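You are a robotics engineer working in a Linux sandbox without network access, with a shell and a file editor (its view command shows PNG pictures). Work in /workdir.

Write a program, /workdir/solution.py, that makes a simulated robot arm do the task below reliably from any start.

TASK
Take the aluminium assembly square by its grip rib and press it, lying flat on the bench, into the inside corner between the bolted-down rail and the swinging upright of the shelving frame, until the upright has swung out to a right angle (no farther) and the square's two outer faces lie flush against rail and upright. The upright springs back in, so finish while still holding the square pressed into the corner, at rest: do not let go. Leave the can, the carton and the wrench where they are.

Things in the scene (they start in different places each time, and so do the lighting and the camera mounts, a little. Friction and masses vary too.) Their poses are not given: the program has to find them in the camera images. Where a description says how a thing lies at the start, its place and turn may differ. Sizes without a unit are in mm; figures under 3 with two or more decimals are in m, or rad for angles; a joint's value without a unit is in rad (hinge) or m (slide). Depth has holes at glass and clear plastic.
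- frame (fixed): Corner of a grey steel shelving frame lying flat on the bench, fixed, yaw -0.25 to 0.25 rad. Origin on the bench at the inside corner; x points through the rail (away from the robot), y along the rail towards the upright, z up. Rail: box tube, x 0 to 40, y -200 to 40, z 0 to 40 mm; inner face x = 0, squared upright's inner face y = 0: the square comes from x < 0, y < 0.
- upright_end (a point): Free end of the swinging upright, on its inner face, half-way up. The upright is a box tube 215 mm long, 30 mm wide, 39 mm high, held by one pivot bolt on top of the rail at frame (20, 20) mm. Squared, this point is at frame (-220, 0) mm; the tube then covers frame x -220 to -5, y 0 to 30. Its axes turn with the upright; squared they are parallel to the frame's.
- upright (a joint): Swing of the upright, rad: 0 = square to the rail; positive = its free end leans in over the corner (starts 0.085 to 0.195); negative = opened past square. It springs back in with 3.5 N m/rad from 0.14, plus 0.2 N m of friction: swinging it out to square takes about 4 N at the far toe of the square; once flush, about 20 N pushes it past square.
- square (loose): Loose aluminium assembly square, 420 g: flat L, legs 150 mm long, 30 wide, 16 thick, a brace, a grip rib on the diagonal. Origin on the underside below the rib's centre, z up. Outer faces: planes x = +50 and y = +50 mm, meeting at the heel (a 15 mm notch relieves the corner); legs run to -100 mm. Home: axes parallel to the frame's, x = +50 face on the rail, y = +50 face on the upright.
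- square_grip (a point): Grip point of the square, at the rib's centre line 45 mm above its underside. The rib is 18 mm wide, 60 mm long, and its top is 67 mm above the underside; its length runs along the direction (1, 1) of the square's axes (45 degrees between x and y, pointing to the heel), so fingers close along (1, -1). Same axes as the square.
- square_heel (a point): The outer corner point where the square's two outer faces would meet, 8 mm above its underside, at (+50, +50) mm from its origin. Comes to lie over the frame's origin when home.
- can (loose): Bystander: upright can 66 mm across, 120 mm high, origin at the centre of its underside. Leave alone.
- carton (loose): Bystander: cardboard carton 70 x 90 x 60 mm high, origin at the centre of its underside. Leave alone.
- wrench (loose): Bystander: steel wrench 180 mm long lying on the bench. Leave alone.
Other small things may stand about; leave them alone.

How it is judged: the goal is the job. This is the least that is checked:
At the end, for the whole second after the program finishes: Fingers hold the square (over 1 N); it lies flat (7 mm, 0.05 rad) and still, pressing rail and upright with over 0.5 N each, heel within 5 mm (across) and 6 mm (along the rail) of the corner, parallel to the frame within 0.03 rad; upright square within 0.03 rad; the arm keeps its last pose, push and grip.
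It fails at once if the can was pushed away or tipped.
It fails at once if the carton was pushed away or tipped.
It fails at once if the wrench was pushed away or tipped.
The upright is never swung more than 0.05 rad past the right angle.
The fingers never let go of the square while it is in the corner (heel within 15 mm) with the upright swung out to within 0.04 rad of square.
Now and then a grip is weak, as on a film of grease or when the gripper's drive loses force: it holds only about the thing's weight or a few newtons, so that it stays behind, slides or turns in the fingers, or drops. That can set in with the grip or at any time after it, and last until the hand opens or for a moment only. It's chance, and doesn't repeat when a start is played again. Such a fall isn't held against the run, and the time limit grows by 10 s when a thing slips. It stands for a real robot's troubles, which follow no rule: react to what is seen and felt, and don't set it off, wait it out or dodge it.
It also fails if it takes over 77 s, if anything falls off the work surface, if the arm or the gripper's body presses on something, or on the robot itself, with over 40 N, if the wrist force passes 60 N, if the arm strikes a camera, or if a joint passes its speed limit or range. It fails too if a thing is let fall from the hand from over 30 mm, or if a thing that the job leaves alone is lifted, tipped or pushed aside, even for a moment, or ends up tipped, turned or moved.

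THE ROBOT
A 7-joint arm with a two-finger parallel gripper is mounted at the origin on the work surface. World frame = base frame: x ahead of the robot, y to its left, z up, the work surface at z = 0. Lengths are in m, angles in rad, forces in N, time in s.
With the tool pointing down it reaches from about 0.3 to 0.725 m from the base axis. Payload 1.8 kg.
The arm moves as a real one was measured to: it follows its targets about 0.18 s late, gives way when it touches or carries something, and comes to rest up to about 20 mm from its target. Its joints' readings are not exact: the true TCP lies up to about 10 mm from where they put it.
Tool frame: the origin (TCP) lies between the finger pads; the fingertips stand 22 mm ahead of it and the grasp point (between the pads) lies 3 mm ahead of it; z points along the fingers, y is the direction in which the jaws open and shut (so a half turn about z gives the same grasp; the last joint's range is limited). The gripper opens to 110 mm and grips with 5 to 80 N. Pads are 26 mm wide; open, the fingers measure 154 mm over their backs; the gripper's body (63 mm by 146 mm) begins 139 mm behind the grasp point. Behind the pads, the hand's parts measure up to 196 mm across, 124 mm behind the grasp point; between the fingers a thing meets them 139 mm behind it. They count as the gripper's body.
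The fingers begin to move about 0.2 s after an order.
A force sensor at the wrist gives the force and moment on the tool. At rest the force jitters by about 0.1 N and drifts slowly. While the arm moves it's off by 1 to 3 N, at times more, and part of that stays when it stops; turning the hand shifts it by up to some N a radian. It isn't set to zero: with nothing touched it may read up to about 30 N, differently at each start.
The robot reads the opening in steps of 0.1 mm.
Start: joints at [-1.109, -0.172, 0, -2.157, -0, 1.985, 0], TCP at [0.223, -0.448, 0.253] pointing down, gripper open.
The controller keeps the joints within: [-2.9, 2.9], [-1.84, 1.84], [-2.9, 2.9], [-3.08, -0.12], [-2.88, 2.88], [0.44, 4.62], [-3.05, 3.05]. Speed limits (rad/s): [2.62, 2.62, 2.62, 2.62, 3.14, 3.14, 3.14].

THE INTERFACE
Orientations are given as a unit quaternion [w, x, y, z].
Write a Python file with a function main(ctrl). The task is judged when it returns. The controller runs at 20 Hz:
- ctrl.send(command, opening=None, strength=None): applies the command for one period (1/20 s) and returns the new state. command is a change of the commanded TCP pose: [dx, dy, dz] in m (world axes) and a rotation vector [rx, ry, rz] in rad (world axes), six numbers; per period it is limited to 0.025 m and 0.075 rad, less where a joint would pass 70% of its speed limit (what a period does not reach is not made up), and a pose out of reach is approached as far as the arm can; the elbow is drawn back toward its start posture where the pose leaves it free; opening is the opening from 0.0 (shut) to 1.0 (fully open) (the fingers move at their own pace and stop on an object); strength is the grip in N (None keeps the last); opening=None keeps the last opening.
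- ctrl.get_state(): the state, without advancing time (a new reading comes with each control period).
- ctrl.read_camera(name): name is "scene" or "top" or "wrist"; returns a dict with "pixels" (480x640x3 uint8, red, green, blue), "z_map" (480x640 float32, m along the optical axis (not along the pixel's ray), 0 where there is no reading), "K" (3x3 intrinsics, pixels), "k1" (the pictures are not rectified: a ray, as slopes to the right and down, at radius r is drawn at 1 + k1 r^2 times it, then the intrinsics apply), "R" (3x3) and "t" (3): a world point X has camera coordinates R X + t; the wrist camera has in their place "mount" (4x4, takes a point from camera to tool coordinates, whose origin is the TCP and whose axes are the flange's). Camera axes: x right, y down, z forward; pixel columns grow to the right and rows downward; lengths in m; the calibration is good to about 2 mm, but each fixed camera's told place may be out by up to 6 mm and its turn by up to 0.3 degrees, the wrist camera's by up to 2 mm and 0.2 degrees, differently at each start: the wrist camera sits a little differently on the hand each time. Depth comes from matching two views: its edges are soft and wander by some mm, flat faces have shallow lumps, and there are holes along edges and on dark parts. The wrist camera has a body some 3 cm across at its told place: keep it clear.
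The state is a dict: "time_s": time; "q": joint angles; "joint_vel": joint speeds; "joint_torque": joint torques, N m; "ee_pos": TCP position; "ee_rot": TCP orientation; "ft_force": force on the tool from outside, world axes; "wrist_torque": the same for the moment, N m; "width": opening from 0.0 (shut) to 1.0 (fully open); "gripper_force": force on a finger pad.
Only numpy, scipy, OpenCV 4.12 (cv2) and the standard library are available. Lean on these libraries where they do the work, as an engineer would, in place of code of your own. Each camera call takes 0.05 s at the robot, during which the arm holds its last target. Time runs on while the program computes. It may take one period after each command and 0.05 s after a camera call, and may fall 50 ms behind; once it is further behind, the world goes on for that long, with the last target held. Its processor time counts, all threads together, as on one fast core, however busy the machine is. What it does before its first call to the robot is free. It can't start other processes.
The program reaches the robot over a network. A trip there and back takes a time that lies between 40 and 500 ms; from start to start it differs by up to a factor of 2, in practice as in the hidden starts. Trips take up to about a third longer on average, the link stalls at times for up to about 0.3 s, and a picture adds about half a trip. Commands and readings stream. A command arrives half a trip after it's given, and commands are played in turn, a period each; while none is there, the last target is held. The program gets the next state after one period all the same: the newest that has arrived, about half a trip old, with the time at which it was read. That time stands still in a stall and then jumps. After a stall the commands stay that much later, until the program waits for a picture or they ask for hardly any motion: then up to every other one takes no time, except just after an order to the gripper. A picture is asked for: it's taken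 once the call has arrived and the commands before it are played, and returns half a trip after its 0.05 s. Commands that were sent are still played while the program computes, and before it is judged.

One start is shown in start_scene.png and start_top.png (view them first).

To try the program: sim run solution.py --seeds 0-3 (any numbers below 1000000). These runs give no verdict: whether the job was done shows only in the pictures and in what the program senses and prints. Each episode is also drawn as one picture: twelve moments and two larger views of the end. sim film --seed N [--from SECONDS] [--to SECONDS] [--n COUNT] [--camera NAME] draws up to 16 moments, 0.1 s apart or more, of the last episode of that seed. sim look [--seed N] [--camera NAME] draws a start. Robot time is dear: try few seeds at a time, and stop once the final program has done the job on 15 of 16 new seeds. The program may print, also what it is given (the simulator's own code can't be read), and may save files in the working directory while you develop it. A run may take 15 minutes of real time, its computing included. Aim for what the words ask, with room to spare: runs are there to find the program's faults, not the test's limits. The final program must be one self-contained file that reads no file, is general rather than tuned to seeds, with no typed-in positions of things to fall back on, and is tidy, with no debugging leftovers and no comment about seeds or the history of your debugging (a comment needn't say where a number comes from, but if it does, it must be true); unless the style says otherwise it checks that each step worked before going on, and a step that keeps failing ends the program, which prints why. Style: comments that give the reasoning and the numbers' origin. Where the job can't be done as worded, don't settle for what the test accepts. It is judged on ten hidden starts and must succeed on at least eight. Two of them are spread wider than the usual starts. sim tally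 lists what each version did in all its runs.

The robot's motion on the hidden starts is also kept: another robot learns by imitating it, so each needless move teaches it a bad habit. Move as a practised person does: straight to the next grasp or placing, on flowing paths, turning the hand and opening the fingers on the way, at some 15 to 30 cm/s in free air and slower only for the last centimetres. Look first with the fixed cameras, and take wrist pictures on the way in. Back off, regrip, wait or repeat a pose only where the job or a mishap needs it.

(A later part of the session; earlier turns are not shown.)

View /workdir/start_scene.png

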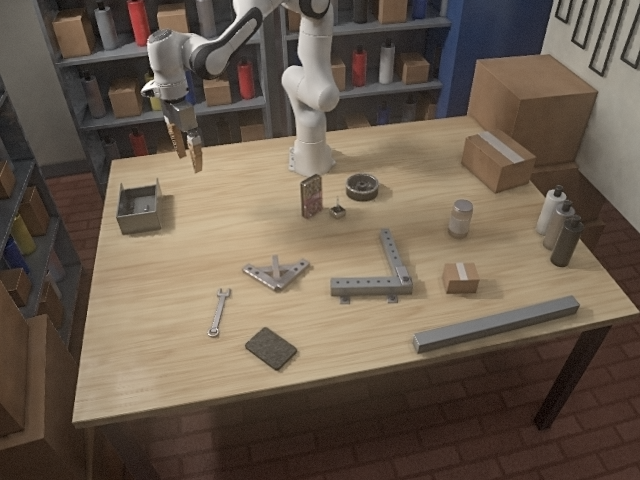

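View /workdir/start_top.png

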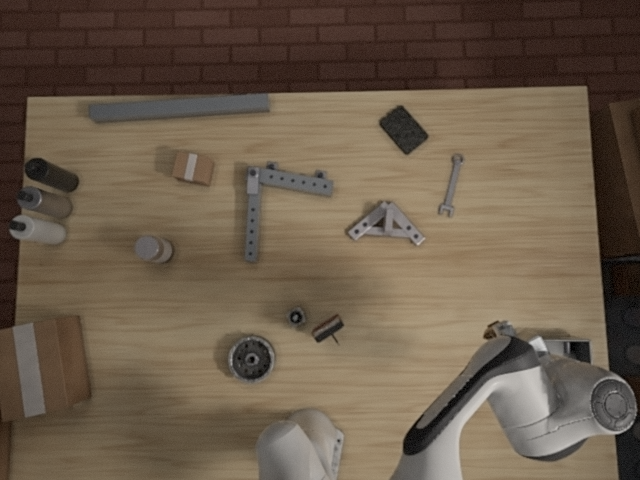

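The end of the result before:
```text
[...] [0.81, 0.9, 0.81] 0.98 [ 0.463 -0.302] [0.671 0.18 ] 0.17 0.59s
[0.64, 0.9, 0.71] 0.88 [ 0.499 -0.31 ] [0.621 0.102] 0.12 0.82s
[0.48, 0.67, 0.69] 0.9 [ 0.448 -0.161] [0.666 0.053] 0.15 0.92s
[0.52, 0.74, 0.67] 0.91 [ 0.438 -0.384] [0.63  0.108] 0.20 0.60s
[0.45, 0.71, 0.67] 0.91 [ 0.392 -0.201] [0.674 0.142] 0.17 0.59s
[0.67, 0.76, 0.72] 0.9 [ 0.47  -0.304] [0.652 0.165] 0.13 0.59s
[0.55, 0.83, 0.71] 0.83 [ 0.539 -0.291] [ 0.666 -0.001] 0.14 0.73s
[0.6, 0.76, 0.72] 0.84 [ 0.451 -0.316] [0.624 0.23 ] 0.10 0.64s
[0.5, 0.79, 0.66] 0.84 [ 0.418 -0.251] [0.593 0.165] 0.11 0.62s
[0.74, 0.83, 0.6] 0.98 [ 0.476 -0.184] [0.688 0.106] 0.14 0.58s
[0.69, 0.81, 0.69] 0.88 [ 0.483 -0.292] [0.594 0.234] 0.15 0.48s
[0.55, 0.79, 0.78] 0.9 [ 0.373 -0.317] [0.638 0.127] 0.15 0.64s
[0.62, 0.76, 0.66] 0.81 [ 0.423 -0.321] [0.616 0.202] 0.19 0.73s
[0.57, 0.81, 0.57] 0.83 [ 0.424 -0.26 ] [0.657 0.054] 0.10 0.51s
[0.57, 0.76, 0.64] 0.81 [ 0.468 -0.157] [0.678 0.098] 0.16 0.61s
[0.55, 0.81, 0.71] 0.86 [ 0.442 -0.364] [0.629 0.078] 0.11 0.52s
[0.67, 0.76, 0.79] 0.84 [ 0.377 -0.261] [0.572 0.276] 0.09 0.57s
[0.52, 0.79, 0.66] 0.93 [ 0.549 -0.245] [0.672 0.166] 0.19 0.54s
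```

```bash
cd /workdir; sim run solution.py --seeds 300-307 | grep -v -e drawn -e printed; sim run solution.py --seeds 308-315 | grep -v -e drawn -e printed
```

```text
seed 300: ran (17.68 s, 0.56 s of it while the program computed)
  peaks (forces smoothed over 0.04 s; joint_speed as a share of its limit): {'wrist_N': 16.94, 'joint_speed': 0.51}
    Holding the square in the corner: upright -0.002 rad, square turned -0.002 and tilted 0.008 rad, heel at [ 0.2 -0.2 -1.7] mm, push [ 7.7 12.6  5.1] N
seed 301: ran (16.55 s, 0.57 s of it while the program computed)
  peaks (forces smoothed over 0.04 s; joint_speed as a share of its limit): {'wrist_N': 15.34, 'joint_speed': 0.37}
    Holding the square in the corner: upright -0.002 rad, square turned -0.003 and tilted 0.009 rad, heel at [ 0.2 -0.6 -2.2] mm, push [ 7.7 13.   5.4] N
seed 302: ran (15.6 s, 0.68 s of it while the program computed)
  peaks (forces smoothed over 0.04 s; joint_speed as a share of its limit): {'wrist_N': 16.88, 'joint_speed': 0.32}
    Holding the square in the corner: upright -0.001 rad, square turned -0.003 and tilted 0.000 rad, heel at [ 0.2 -0.7 -1.3] mm, push [ 9.2 13.   8.3] N
seed 303: ran (15.22 s, 0.5 s of it while the program computed)
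  peaks (forces smoothed over 0.04 s; joint_speed as a share of its limit): {'wrist_N': 15.52, 'joint_speed': 0.31}
    Holding the square in the corner: upright +0.001 rad, square turned -0.002 and tilted 0.008 rad, heel at [-0.  -0.7 -2. ] mm, push [ 8.5 12.7  7.2] N
seed 304: ran (15.44 s, 0.42 s of it while the program computed)
  peaks (forces smoothed over 0.04 s; joint_speed as a share of its limit): {'wrist_N': 18.28, 'joint_speed': 0.19}
    Holding the square in the corner: upright -0.002 rad, square turned -0.006 and tilted 0.012 rad, heel at [ 0.3 -0.5 -1.5] mm, push [ 8.2 12.8  4.5] N
seed 305: ran (16.49 s, 0.67 s of it while the program computed)
  peaks (forces smoothed over 0.04 s; joint_speed as a share of its limit): {'wrist_N': 14.9, 'joint_speed': 0.56}
    Holding the square in the corner: upright -0.004 rad, square turned -0.003 and tilted 0.008 rad, heel at [ 0.4  0.  -2. ] mm, push [ 7.3 12.9  6. ] N
seed 306: ran (18.52 s, 0.49 s of it while the program computed)
  peaks (forces smoothed over 0.04 s; joint_speed as a share of its limit): {'wrist_N': 15.86, 'joint_speed': 0.4}
    Holding the square in the corner: upright -0.004 rad, square turned -0.003 and tilted 0.012 rad, heel at [ 0.1 -0.7 -1.9] mm, push [ 8.4 12.7  6.1] N
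seed 307: ran (18.36 s, 0.8 s of it while the program computed)
  peaks (forces smoothed over 0.04 s; joint_speed as a share of its limit): {'wrist_N': 15.78, 'joint_speed': 0.34}
    Holding the square in the corner: upright +0.004 rad, square turned +0.000 and tilted 0.016 rad, heel at [-0.5 -0.6 -1.5] mm, push [ 9.5 12.7  7. ] N
8 run
seed 308: ran (15.82 s, 0.6 s of it while the program computed)
  peaks (forces smoothed over 0.04 s; joint_speed as a share of its limit): {'wrist_N': 16.01, 'joint_speed': 0.24}
    Holding the square in the corner: upright -0.001 rad, square turned -0.003 and tilted 0.005 rad, heel at [ 0.3 -0.5 -1.1] mm, push [ 8.8 12.9  7.3] N
seed 309: ran (16.82 s, 0.62 s of it while the program computed)
  peaks (forces smoothed over 0.04 s; joint_speed as a share of its limit): {'wrist_N': 16.82, 'joint_speed': 0.54}
    Holding the square in the corner: upright -0.000 rad, square turned +0.003 and tilted 0.011 rad, heel at [-0.2 -0.1 -1.4] mm, push [ 9.2 14.   5.5] N
seed 310: ran (15.62 s, 0.78 s of it while the program computed)
  peaks (forces smoothed over 0.04 s; joint_speed as a share of its limit): {'wrist_N': 16.2, 'joint_speed': 0.18}
    Holding the square in the corner: upright -0.005 rad, square turned -0.005 and tilted 0.006 rad, heel at [ 0.3 -0.4 -1.1] mm, push [ 9.  13.   7.5] N
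seed 311: ran (16.12 s, 0.47 s of it while the program computed)
  peaks (forces smoothed over 0.04 s; joint_speed as a share of its limit): {'wrist_N': 17.12, 'joint_speed': 0.18}
    Holding the square in the corner: upright -0.001 rad, square turned -0.004 and tilted 0.010 rad, heel at [ 0.2 -0.4 -2. ] mm, push [ 9.7 12.8  7.8] N
seed 312: ran (25.07 s, 0.92 s of it while the program computed)
  peaks (forces smoothed over 0.04 s; joint_speed as a share of its limit): {'wrist_N': 15.42, 'joint_speed': 0.57}
    Attempt 1, 7.0 s: the square slips in the fingers.
    Holding the square in the corner: upright +0.011 rad, square turned +0.009 and tilted 0.004 rad, heel at [-0.  -0.3 -1.8] mm, push [ 8.3 12.7  6.1] N
seed 313: ran (22.27 s, 0.57 s of it while the program computed)
  peaks (forces smoothed over 0.04 s; joint_speed as a share of its limit): {'wrist_N': 16.54, 'joint_speed': 0.18}
    Attempt 1, 6.0 s: the square slips in the fingers.
    Holding the square in the corner: upright +0.000 rad, square turned -0.003 and tilted 0.005 rad, heel at [ 0.1 -0.8 -1.9] mm, push [ 8.7 12.9  7. ] N
seed 314: ran (15.26 s, 0.8 s of it while the program computed)
  peaks (forces smoothed over 0.04 s; joint_speed as a share of its limit): {'wrist_N': 15.56, 'joint_speed': 0.3}
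    Holding the square in the corner: upright -0.007 rad, square turned -0.009 and tilted 0.007 rad, heel at [ 0.9 -0.3 -0.5] mm, push [ 9.1 12.8  7.4] N
seed 315: ran (15.66 s, 0.85 s of it while the program computed)
  peaks (forces smoothed over 0.04 s; joint_speed as a share of its limit): {'wrist_N': 15.32, 'joint_speed': 0.19}
    Holding the square in the corner: upright -0.001 rad, square turned -0.004 and tilted 0.008 rad, heel at [ 0.4 -0.6 -1.9] mm, push [ 7.9 13.   5.2] N
8 run
```

```bash
cd /workdir; for s in $(seq 300 315); do p=$(sim look --seed $s --camera top | awk '/picture/{print $2}'); cp $p data/look$s.png; done
python3 - <<'E'
import cv2,glob,numpy as np
o=[]
for s in range(300,316):
    f=cv2.imread(glob.glob('pics/film_*_%d.png'%s)[0])[675:1125,600:1200];l=cv2.resize(cv2.imread('data/look%d.png'%s),(600,450),interpolation=cv2.INTER_AREA)
    a,b=cv2.cvtColor(l,6),cv2.cvtColor(f,6);im=np.dstack([b,b,a])[70:370,20:500].copy();cv2.putText(im,str(s),(5,20),0,.7,(0,255,255),2);o.append(im)
cv2.imwrite('v.png',np.vstack([np.hstack(o[i:i+4]) for i in(0,4,8,12)]))
E
sim film --seed 312 --from 4.5 --to 15 --n 16 --camera wrist;sim film --seed 313 --from 4.5 --to 10 --n 12 --camera wrist; sim tally | tail -8
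```

View /workdir/v.png

```text
picture: /workdir/pics/part_0_312.png
picture: /workdir/pics/part_1_313.png
version 11, dev.py: 2 runs, on seeds 3,15; peak wrist force 17 N, highest fall 0 mm, largest shift of a thing to be left alone 0 mm
version 12, dev_stay.py: 1 runs, on seeds 7; peak wrist force 16 N, highest fall 0 mm, largest shift of a thing to be left alone 1 mm
version 13, solution.py: 16 runs, on seeds 100-115; peak wrist force 18 N, highest fall 0 mm, largest shift of a thing to be left alone 0 mm
version 14, dev.py: 2 runs, on seeds 110,113; peak wrist force 18 N, highest fall 0 mm, largest shift of a thing to be left alone 0 mm
version 15, dev.py: 2 runs, on seeds 110,113; peak wrist force 16 N, highest fall 0 mm, largest shift of a thing to be left alone 0 mm
version 16, solution.py: 8 runs, on seeds 200-207; peak wrist force 18 N, highest fall 0 mm, largest shift of a thing to be left alone 0 mm
version 17, grab2.py: 1 runs, on seeds 207; peak wrist force 0 N, highest fall 0 mm, largest shift of a thing to be left alone 0 mm
version 18, solution.py as it stands: 16 runs, on seeds 300-315; peak wrist force 18 N, highest fall 0 mm, largest shift of a thing to be left alone 0 mm
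```

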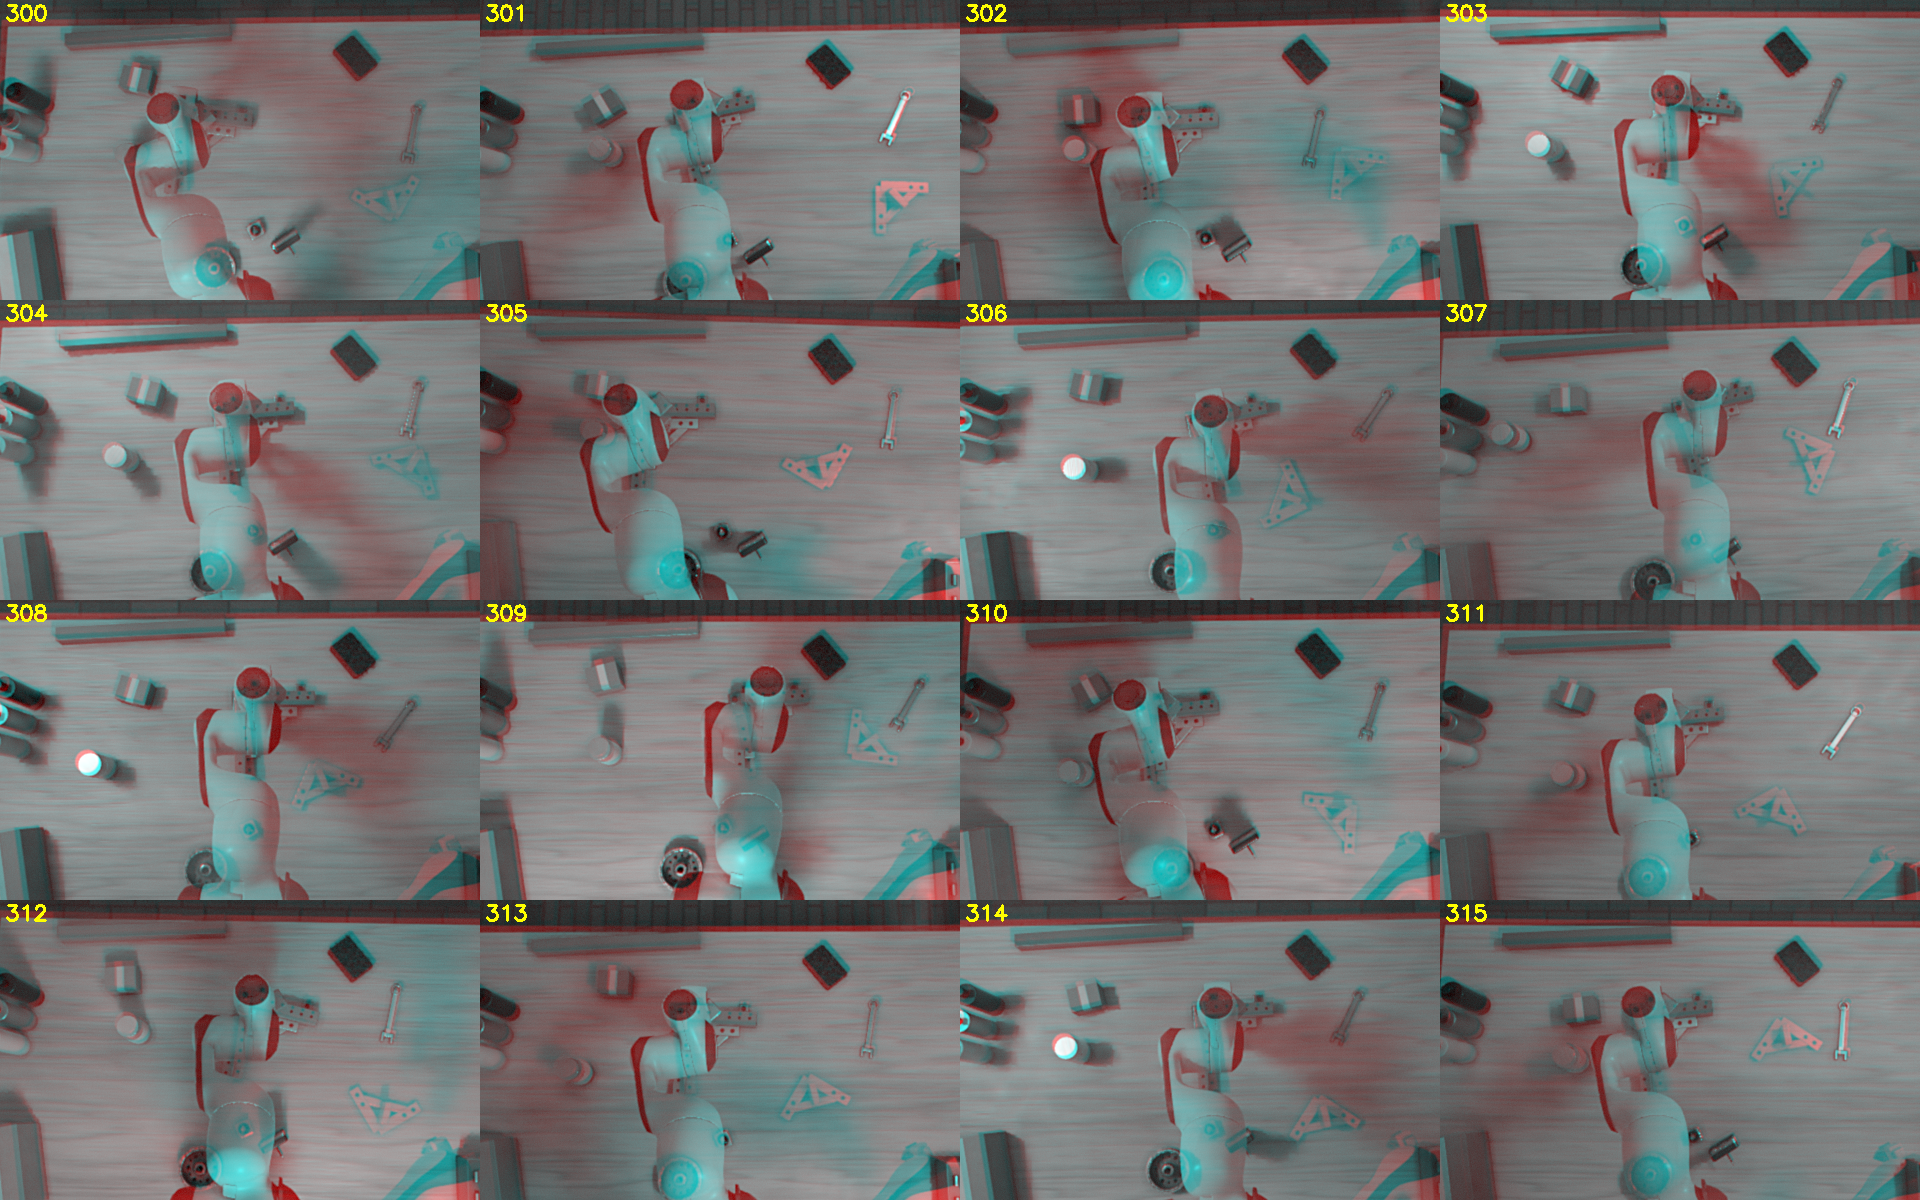

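View /workdir/pics/part_0_312.png

View /workdir/pics/part_1_313.png

```bash
cd /workdir; sed -n 228,520p solution.py; sim tally; mkdir -p dev_files; mv a*.py dev*.py dv.py e1*.py ed.py fault.py grab*.py kin.py old.py perc.py plot.py rec.py t1.py view*.py v*.png o1 data dev_files/; rm -rf __pycache__; ls
```

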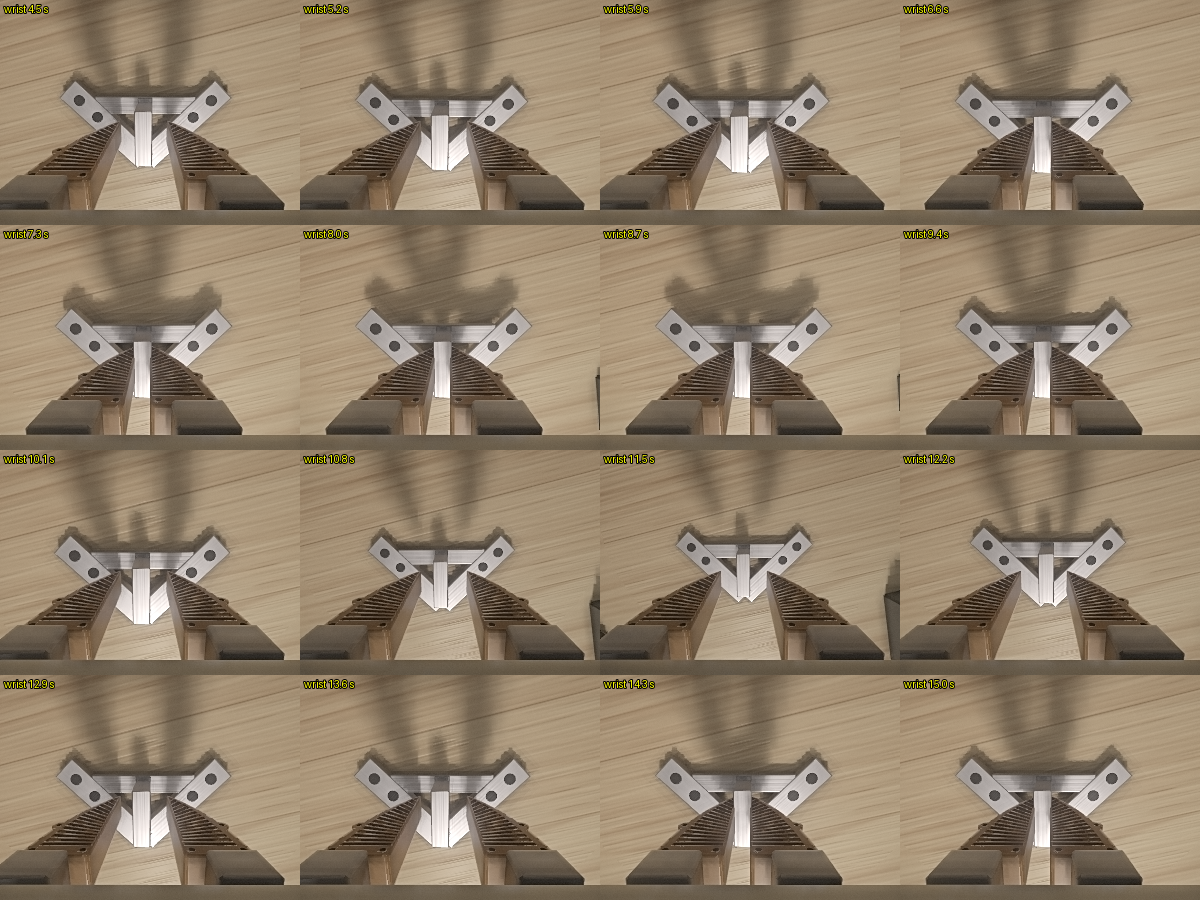

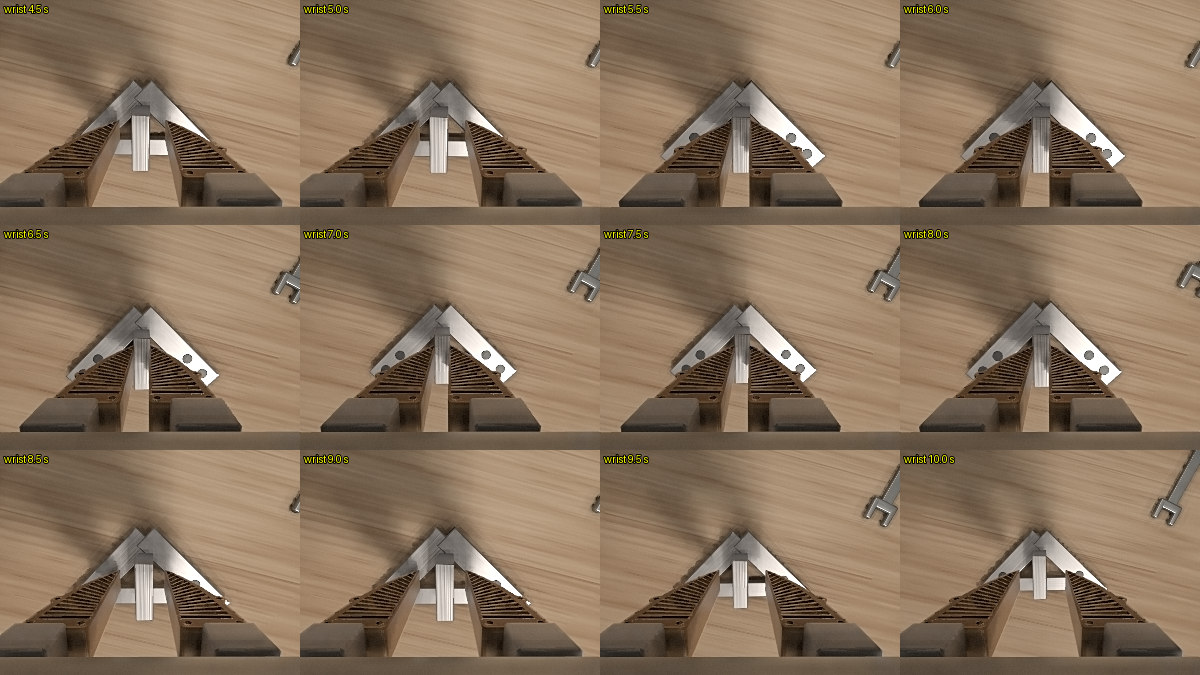

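```text
        return index[..., 0].clip(0, grid.shape[0] - 1), index[..., 1].clip(0, grid.shape[1] - 1)

    def edges(self, points, normals, reach):
        """The strongest colour step within reach across each edge point: pixel, normal, found."""
        uv = self.project(points)
        along = self.project(points + MM * np.cross(normals, [0, 0, 1])) - uv
        along /= norm(along, axis=1, keepdims=True)
        across = along[:, ::-1] * [1, -1]
        half = max(2.0, reach * self.K[0, 0] / np.median(apply(self.to_camera, points)[:, 2]))
        steps = np.arange(-half - 1, half + 1.01, 0.5)
        strip = 0.0
        for side in (-1, 0, 1):
            at = (uv + side * along)[:, None] + steps[:, None] * across[:, None]
            strip = strip + cv2.remap(self.pixels, at.astype(np.float32), None, cv2.INTER_LINEAR).astype(float)
        # Metal differs from wood in hue, which shadows leave alone, so hue weighs more.
        bright = np.log(strip.sum(2) + 30)
        warm = np.log(strip[..., 0] + 10) - np.log(strip[..., 2] + 10)
        step = np.hypot(bright[:, 4:] - bright[:, :-4], 3 * (warm[:, 4:] - warm[:, :-4]))
        best = step.argmax(1).clip(1, step.shape[1] - 2)
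        a, b, c = (step[np.arange(len(uv)), best + i] for i in (-1, 0, 1))
        offset = steps[best + 2] + 0.25 * (a - c) / np.minimum(a - 2 * b + c, -1e-9)
        return uv + offset[:, None] * across, across, (b >= a) & (b >= c) & (b > 0.08)

    def obstacles(self, square):
        """Points of all that stands on the bench, other than the square and the flattest things."""
        points = self.cloud[(self.cloud[:, 2] > 14 * MM) & (self.cloud[:, 2] < 0.2)]
        # A wide hole in the depth is glass: take it to stand as high as the can.
        v, u = np.nonzero(cv2.erode((self.depth == 0).astype(np.uint8), np.ones((5, 5))))
        rays, eye = self.rays(u, v) @ self.camera[:3, :3].T, self.camera[:3, 3]
        glass = [eye + rays * (z - eye[2]) / rays[:, 2:] for z in (0.06, 0.12)]
        points = np.vstack([points, *glass])
        points = points[distance_to_square(square, points) > 8 * MM]
        # The arm's outline (it is all that is over 0.2 m) leaves stray points and holes.
        arm = np.zeros(self.depth.shape, np.uint8)
        u, v = np.rint(self.project(self.cloud[self.cloud[:, 2] > 0.2])).astype(int).T
        arm[v.clip(0, arm.shape[0] - 1), u.clip(0, arm.shape[1] - 1)] = 1
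        arm = cv2.dilate(arm, np.ones((19, 19)))
        points = points[map_coordinates(arm, self.project(points).T[::-1], order=0) == 0]
        return np.unique(np.rint(points / (6 * MM)), axis=0) * 6 * MM


def search(grid, parts, centres, yaws):
    """(score, plan-view pose) that best lays the (shape, pose) parts on a height grid."""
    inner = np.vstack([apply(T, s.inner[::3]) for s, T in parts])
    outer = np.vstack([apply(T, (s.edge + 6 * MM * s.normal)[::3]) for s, T in parts])
    points, n = np.vstack([inner, outer]), len(inner)
    if not len(centres):
        return -np.inf, np.eye(4)
    scores = []
    for yaw in yaws:
        rise = grid[View.cells(centres[:, None] + apply(flat(0, 0, yaw), points)[:, :2], grid)] - points[:, 2]
        level = np.abs(rise) < 7 * MM
        # A face should be at its height inside its edges only; what is hidden counts for nothing.
        scores.append((level[:, :n].sum(1) - (rise[:, :n] < -8 * MM).sum(1) - level[:, n:].sum(1)) / n)
    scores = np.array(scores)
    # The peak is some millimetres wide and flat: take its middle.
    i, j = np.unravel_index(scores.argmax(), scores.shape)
    peak = np.nonzero((scores > scores[i, j] - 0.05) & (np.abs(yaws - yaws[i]) < 0.15)[:, None]
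                      & (norm(centres - centres[j], axis=1) < 20 * MM))
    return scores[i, j], flat(*centres[peak[1]].mean(0), yaws[peak[0]].mean())


def around(T, radius, turn):
    span = np.arange(-radius, radius + 1e-6, 2 * MM)
    centres = T[:2, 3] + np.stack(np.meshgrid(span, span), -1).reshape(-1, 2)
    return centres, yaw_of(T) + np.arange(-turn, turn + 1e-6, 0.02)


def cells_at(grid, height):
    """Centres of every other cell that is at about the given height."""
    return View.LOW + 2 * View.CELL * np.argwhere(np.abs(grid[::2, ::2] - height) < 10 * MM)


def match(view, shape, T, reach):
    """Which edge points are seen, at what pixels and normals; which face points are, and where."""
    face = view.surface(apply(T, shape.inner))
    beside = view.surface(apply(T, shape.edge + 3 * MM * shape.normal))
    on = np.abs(apply(inv(T), face)[:, 2] - shape.edge[:, 2]) < 7 * MM
    hidden = apply(inv(T), beside)[:, 2] - shape.edge[:, 2] > 7 * MM
    uv, across, found = view.edges(apply(T, shape.edge), shape.normal @ T[:3, :3].T, reach)
    return on & found & ~hidden, uv, across, on, face


def agreeing(view, shape, T):
    """How many of the shape's edge points lie on an edge in the picture, to about a pixel."""
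    use, uv, across, _, _ = match(view, shape, T, 1.2 * MM)
    return (use & (np.abs(((view.project(apply(T, shape.edge)) - uv) * across).sum(1)) < 1.2)).sum()


def fit(view, place, count):
    """Refine the parameters of place(p) -> [(shape, pose)] on colour edges and the faces' depth.

    A unit of p is 1 mm or 0.01 rad. One more parameter takes up the depth's offset, which would
    otherwise bend the angles. Returns p and the share of edge points that agree with it.
    """
    p = np.zeros(count + 1)
    for reach, noise in ((4 * MM, 3.0), (4 * MM, 1.5), (2 * MM, 0.6), (1.2 * MM, 0.4)):
        matches = [match(view, shape, T, reach) for shape, T in place(p)]

        def misses(q):
            """A weak pull to the guess; the edges' misses in pixels; the faces' in units of 2 mm."""
            out = [0.1 * q, 0.5 * q[-1:]]
            for (shape, T), (use, uv, across, on, face) in zip(place(q), matches):
                out.append(((view.project(apply(T, shape.edge[use])) - uv[use]) * across[use]).sum(1))
                out.append(((face[on] - T[:3, 3]) @ T[:3, 2] - shape.edge[on, 2] - q[-1] * MM) / (2 * MM))
            return np.concatenate(out)

        p = least_squares(misses, p, loss="soft_l1", f_scale=noise, max_nfev=8).x
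    return p, min(agreeing(view, shape, T) / len(shape.edge) for shape, T in place(p))


def fit_square(view, guess, shape=SQUARE, lying=False):
    def place(p):
        move = flat(*p[:2] * MM, p[2] / 100) if lying else pose(p[:3] * MM, p[3:6] / 100)
        return [(shape, guess @ move)]
    p, support = fit(view, place, 3 if lying else 6)
    return place(p)[0][1], support


def fit_frame(view, frame, angle):
    def refine(guess, start):
        def place(p):
            T = guess @ flat(*p[:2] * MM, p[2] / 100, p[4] * MM)
            return [(RAIL, T), (UPRIGHT, T @ swing(start + p[3] / 100))]
        p, support = fit(view, place, 5)
        return place(p)[0][1], start + p[3] / 100, support

    frame, angle, support = refine(frame, angle)
    # With only the tubes' free ends in view, the rail can turn about its end while the upright
    # slides along itself, and most edges still fit. Try that, and the swing alone, for a better fit.
    options = [(frame @ flat(20 * MM, -180 * MM, turn) @ flat(-20 * MM, 180 * MM),
                angle - turn * (1 - np.sin(angle))) for turn in np.linspace(-0.06, 0.06, 17)]
    options += [(frame, angle + turn) for turn in (-0.04, -0.03, -0.02, 0.02, 0.03, 0.04)]
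    better = max(options, key=lambda o: agreeing(view, RAIL, o[0]) + agreeing(view, UPRIGHT, o[0] @ swing(o[1])))
    if abs(better[1] - angle) > 0.004:
        frame, angle, support = refine(*better)
    if support < 0.08:
        raise Mishap("the frame's edges are not where its outline is")
    return frame, angle


def find_square(view, near=None):
    """Pose of the square on the bench, near the given pose or else anywhere in the picture."""
    grid = view.heights(RIB_TOP + 18 * MM)
    parts = [(SQUARE_OUTLINE, np.eye(4))]
    score, guess = (0.0, None) if near is None else search(grid, parts, *around(near, 24 * MM, 0.08))
    if score < 0.6:
        near = search(grid, parts, cells_at(grid, RIB_TOP), np.arange(0, 2 * np.pi, 0.12))[1]
        score, guess = max((score, guess), search(grid, parts, *around(near, 10 * MM, 0.08)),
                           key=lambda found: found[0])
    if score < 0.35:
        raise Mishap("the square is not seen lying on the bench")
    square, support = fit_square(view, guess, lying=True)
    if support < 0.2:
        raise Mishap("the square's edges are not where its outline is")
    return square


def find_frame(view, near=None, angles=(0.14, 0.115, 0.165, 0.09, 0.19)):
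    """Pose of the frame and swing of the upright."""
    grid = view.heights(TUBE_TOP + 10 * MM)
    if near is None:
        # Search about the middle of the rail's top, which must be a cell at the tubes' height.
        shift = flat(-20 * MM, 100 * MM)
        parts = [(RAIL_OUTLINE, shift), (UPRIGHT_OUTLINE, shift @ swing(angles[0]))]
        near = search(grid, parts, cells_at(grid, TUBE_TOP), np.arange(-0.6, 0.61, 0.06))[1] @ shift
    nearby = around(near, 20 * MM, 0.08)
    score, guess, angle = max(
        ((*search(grid, [(RAIL_OUTLINE, np.eye(4)), (UPRIGHT_OUTLINE, swing(a))], *nearby), a) for a in angles),
        key=lambda found: found[0])
    if score < 0.15:
        raise Mishap("the frame is not seen")
    return fit_frame(view, guess, angle)


# ---------------------------------------------------------------- the arm

def last_link(q):
    """Pose of the last link, from the Franka arm's link table (it reproduces the reported TCP)."""
    table = ((0, 0.333, 0), (0, 0, -1), (0, 0.316, 1), (0.0825, 0, 1), (-0.0825, 0.384, -1), (0, 0, 1), (0.088, 0, 1))
    T = np.eye(4)
    for (a, d, twist), angle in zip(table, q):
        T = T @ pose((a, 0, 0), (twist * np.pi / 2, 0, 0)) @ flat(0, 0, angle, d)
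    return T


def track(error):
    """The correction for free air: the whole error."""
    return error


class Arm:
    """Follows a reference pose. Joint friction and loads keep the arm off its target by up to
    20 mm, so the target is the reference plus a trim that is learnt on the way."""

    def __init__(self, ctrl):
        self.ctrl = ctrl
        self.state = ctrl.get_state()
        self.ref = to_vector(self.tool, self.state["q"][0] - self.state["q"][6])
        self.target = self.ref.copy()
        self.trim, self.velocity = np.zeros(6), np.zeros(6)
        self.opening = 1.0
        self.slack = 0.0   # how long the pads have pressed with less than half the grip
        self.clock, self.trip, self.delay = self.state["time_s"], 0.5, 0.0
        self.times, self.past = [self.clock], [np.r_[self.ref, self.trim]]

    @property
    def tool(self):
        return pose(self.state["ee_pos"], Rotation.from_quat(np.roll(self.state["ee_rot"], -1)).as_rotvec())

    @property
    def width(self):
        return self.state["width"] * 110 * MM

    def vector(self, tool):
        return to_vector(tool, self.ref[5])

    def within(self, tolerance):
        """Whether the reference is all but reached and the TCP keeps to it, along the tool's axes."""
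        then = self.ordered()[0][:3]
        miss = np.abs((then - self.tool[:3, 3]) @ self.tool[:3, :3])
        return norm(then - self.ref[:3]) < 6 * MM and (miss < tolerance).all()

    def ordered(self, earlier=0.0):
        """Reference and trim that the newest reading answers to."""
        when = self.state["time_s"] - self.delay - earlier
        i = np.interp(when, self.times, range(len(self.times)))
        a, b = self.past[int(i)], self.past[int(np.ceil(i))]
        return np.split(a + (b - a) * (i % 1), 2)

    def step(self, ref=None, correction=track):
        """One period. correction(tracking error) is how far to shift the trim; None holds it."""
        ref = self.ref if ref is None else ref
        if correction is not None:
            then, trim = self.ordered()
            error = then - to_vector(self.tool, then[5])
            # At speed, an error along the way is one of timing (the link stalls now and then):
            # it corrects the delay, and the trim learns little on the fast axes.
            slow = np.repeat([0.05, 0.25], 3)
            speed = (self.ordered(-0.1)[0] - self.ordered(0.1)[0]) / 0.2 / slow
            if norm(speed) > 3:
                self.delay = np.clip(self.delay + 0.25 * (error / slow) @ speed / (speed @ speed), 0.2, 1.2)
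            # Correcting from the trim in force at that time keeps the delay from causing overshoot.
            self.trim += 0.25 / (1 + speed ** 2) * (trim + correction(error) - self.trim)
            limit = np.repeat([70 * MM, 0.12], 3)
            self.trim = self.trim.clip(-limit, limit)
        self.velocity, self.ref = ref - self.ref, ref
        change = self.ref + self.trim - self.target
        change /= max(1.0, norm(change[:3]) / 0.024, norm(change[3:]) / 0.074)
        turn = to_pose(self.target + change) @ inv(to_pose(self.target))
        self.target = self.target + change
        self.note()
        self.state = self.ctrl.send(np.r_[change[:3], Rotation.from_matrix(turn[:3, :3]).as_rotvec()],
                                    opening=self.opening, strength=GRIP)
        self.clock = max(self.clock + PERIOD, self.state["time_s"])
        self.slack = self.slack + PERIOD if self.state["gripper_force"] < GRIP / 2 else 0.0

    def note(self):
        self.times = [*self.times[-60:], max(self.clock, self.times[-1] + 1e-3)]
        self.past = [*self.past[-60:], np.r_[self.ref, self.trim]]

    def path(self, *legs):
        """References through (waypoint, speed) legs; a 0.5 s window rounds corners, start and stop."""
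        points = np.array([self.ref, *(point for point, _ in legs)])
        change = np.diff(points, axis=0)
        spans = np.maximum(norm(change[:, :3], axis=1) / [speed for _, speed in legs],
                           norm(change[:, 3:], axis=1) / TURN_SPEED)
        times = np.r_[0, np.cumsum(spans + 1e-6)]
        ticks = np.arange(-0.15, times[-1] + 0.25, PERIOD)
        line = np.stack([np.interp(ticks, times, axis) for axis in points.T], 1)
        window = np.hanning(11)[1:-1]
        return convolve1d(line, window / window.sum(), axis=0, mode="nearest")

    def move(self, *legs, stop=lambda: False, correction=track):
        """Follow the legs; returns False, having braked, if stop() came true on the way."""
        for ref in self.path(*legs):
            self.step(ref, correction)
            if stop():
                while norm(self.velocity) > 0.2 * MM:
                    self.step(self.ref + 0.6 * self.velocity)
                return False
        return True

    def wait(self, done, seconds, correction=None):
        for _ in range(round(seconds / PERIOD)):
            if done():
                return True
            self.step(None, correction)
        return done()

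    def look(self, camera):
        if camera == "wrist":
            self.wait(lambda: False, 0.2)   # lets the arm's lag run out
versions 1-6: 24 runs
version 7, dev_drop.py: 1 runs, on seeds 13; peak wrist force 16 N, highest fall 23 mm, largest shift of a thing to be left alone 0 mm
version 8, dev_grease.py: 1 runs, on seeds 14; peak wrist force 17 N, highest fall 0 mm, largest shift of a thing to be left alone 0 mm
version 9, dev_drive.py: 1 runs, on seeds 15; peak wrist force 16 N, highest fall 0 mm, largest shift of a thing to be left alone 0 mm
version 10, dev_stay.py: 1 runs, on seeds 16; peak wrist force 16 N, highest fall 0 mm, largest shift of a thing to be left alone 0 mm
version 11, dev.py: 2 runs, on seeds 3,15; peak wrist force 17 N, highest fall 0 mm, largest shift of a thing to be left alone 0 mm
version 12, dev_stay.py: 1 runs, on seeds 7; peak wrist force 16 N, highest fall 0 mm, largest shift of a thing to be left alone 1 mm
version 13, solution.py: 16 runs, on seeds 100-115; peak wrist force 18 N, highest fall 0 mm, largest shift of a thing to be left alone 0 mm
version 14, dev.py: 2 runs, on seeds 110,113; peak wrist force 18 N, highest fall 0 mm, largest shift of a thing to be left alone 0 mm
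version 15, dev.py: 2 runs, on seeds 110,113; peak wrist force 16 N, highest fall 0 mm, largest shift of a thing to be left alone 0 mm
version 16, solution.py: 8 runs, on seeds 200-207; peak wrist force 18 N, highest fall 0 mm, largest shift of a thing to be left alone 0 mm
version 17, grab2.py: 1 runs, on seeds 207; peak wrist force 0 N, highest fall 0 mm, largest shift of a thing to be left alone 0 mm
version 18, solution.py as it stands: 16 runs, on seeds 300-315; peak wrist force 18 N, highest fall 0 mm, largest shift of a thing to be left alone 0 mm
dev_files
pics
solution.py
start_scene.png
start_top.png
```

```bash
cd /workdir; python3 - <<'E'
import glob,pickle
for fn in sorted(glob.glob('dev_files/data/r*.pkl')):
    log=pickle.load(open(fn,'rb'))[0];S=[l[2] for l in log];o=[]
    for i in range(1,len(S)-6):
        if S[i]['gripper_force']>63 and S[i-1]['gripper_force']<=63 and log[i][1]==0: o.append([(round(s['width']*110,1),int(s['gripper_force'])) for s in (S[i-1],S[i],S[i+1],S[i+6])])
    print(fn[-11:],o)
E
cat solution.py dev_files/rec.py > dev.py; cat >> dev.py <<'E'
def main(c):
    r=Rec(c); print(Job(r).run())
    S=[l[2] for l in r.log]; i=[s['gripper_force']>1 for s in S].index(True)
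    print([(round(s['time_s'],2),round(s['width']*110,1),int(s['gripper_force'])) for s in S[i-2:i+14]])
E
sim run dev.py --seeds 312; mv dev.py dev_files/dev312.py
```

```text
r398480.pkl [[(28.2, 0), (15.8, 69), (15.8, 69), (15.8, 69)]]
r439675.pkl [[(25.0, 0), (15.7, 69), (15.7, 69), (15.7, 69)], [(15.9, 58), (15.8, 69), (15.8, 69), (15.8, 69)]]
r454134.pkl [[(18.6, 3), (15.8, 69), (15.8, 69), (15.8, 70)]]
r466547.pkl [[(25.0, 0), (15.8, 69), (15.8, 69), (15.8, 69)]]
r475612.pkl [[(21.9, 0), (15.8, 69), (15.8, 69), (15.8, 69)]]
r509164.pkl [[(31.2, 0), (15.8, 69), (15.8, 69), (15.8, 69)]]
r540738.pkl [[(15.9, 59), (15.8, 69), (15.8, 69), (15.8, 69)], [(18.6, 0), (15.8, 69), (15.8, 69), (15.8, 69)]]
r552502.pkl [[(18.6, 6), (15.8, 70), (15.8, 70), (15.8, 70)]]
r593988.pkl [[(25.0, 0), (15.8, 69), (15.8, 69), (15.8, 69)]]
r598116.pkl [[(31.2, 0), (15.8, 69), (15.8, 69), (15.8, 69)]]
r614114.pkl [[(21.9, 0), (15.7, 69), (15.7, 69), (15.7, 69)]]
r645243.pkl [[(28.2, 0), (15.8, 69), (15.8, 69), (15.8, 70)], [(31.2, 0), (15.8, 69), (15.8, 69), (15.8, 69)]]
r717116.pkl [[(15.9, 58), (15.8, 69), (15.8, 69), (15.8, 70)]]
r801724.pkl [[(21.9, 0), (15.8, 69), (15.8, 69), (15.8, 69)]]
r807995.pkl [[(28.2, 0), (15.7, 69), (15.8, 69), (15.8, 70)], [(16.2, 36), (15.1, 70), (15.1, 69), (15.1, 69)], [(25.0, 0), (15.3, 70), (15.3, 70), (15.3, 70)]]
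r826082.pkl [[(25.0, 0), (15.7, 70), (15.7, 70), (15.7, 70)], [(16.0, 30), (14.6, 70), (14.6, 69), (14.6, 69)], [(15.9, 58), (15.3, 69), (15.3, 69), (15.3, 69)]]
r888670.pkl [[(21.9, 8), (15.8, 70), (15.8, 70), (15.8, 70)], [(16.0, 37), (15.3, 70), (15.3, 70), (15.3, 70)]]
r932127.pkl [[(31.2, 0), (15.8, 69), (15.8, 69), (15.8, 69)]]
seed 312: ran (16.13 s, 0.51 s of it while the program computed)
  peaks (forces smoothed over 0.04 s; joint_speed as a share of its limit): {'wrist_N': 16.08, 'joint_speed': 0.56}
  printed:
    Holding the square in the corner: upright -0.011 rad, square turned -0.008 and tilted 0.003 rad, heel at [ 0.2  0.2 -1.1] mm, push [ 7.6 12.3  5.7] N
    [(4.94, 47.2, 0), (4.99, 31.2, 0), (5.04, 15.7, 69), (5.08, 15.7, 69), (5.12, 15.7, 69), (5.18, 15.7, 69), (5.22, 15.7, 69), (5.29, 15.7, 69), (5.34, 15.7, 69), (5.39, 15.7, 69), (5.44, 15.7, 69), (5.49, 15.7, 69), (5.52, 15.7, 70), (5.57, 15.7, 70), (5.62, 15.7, 70), (5.68, 15.7, 70)]
seed 312 drawn, picture: /workdir/pics/film_77_312.png
1 run
```

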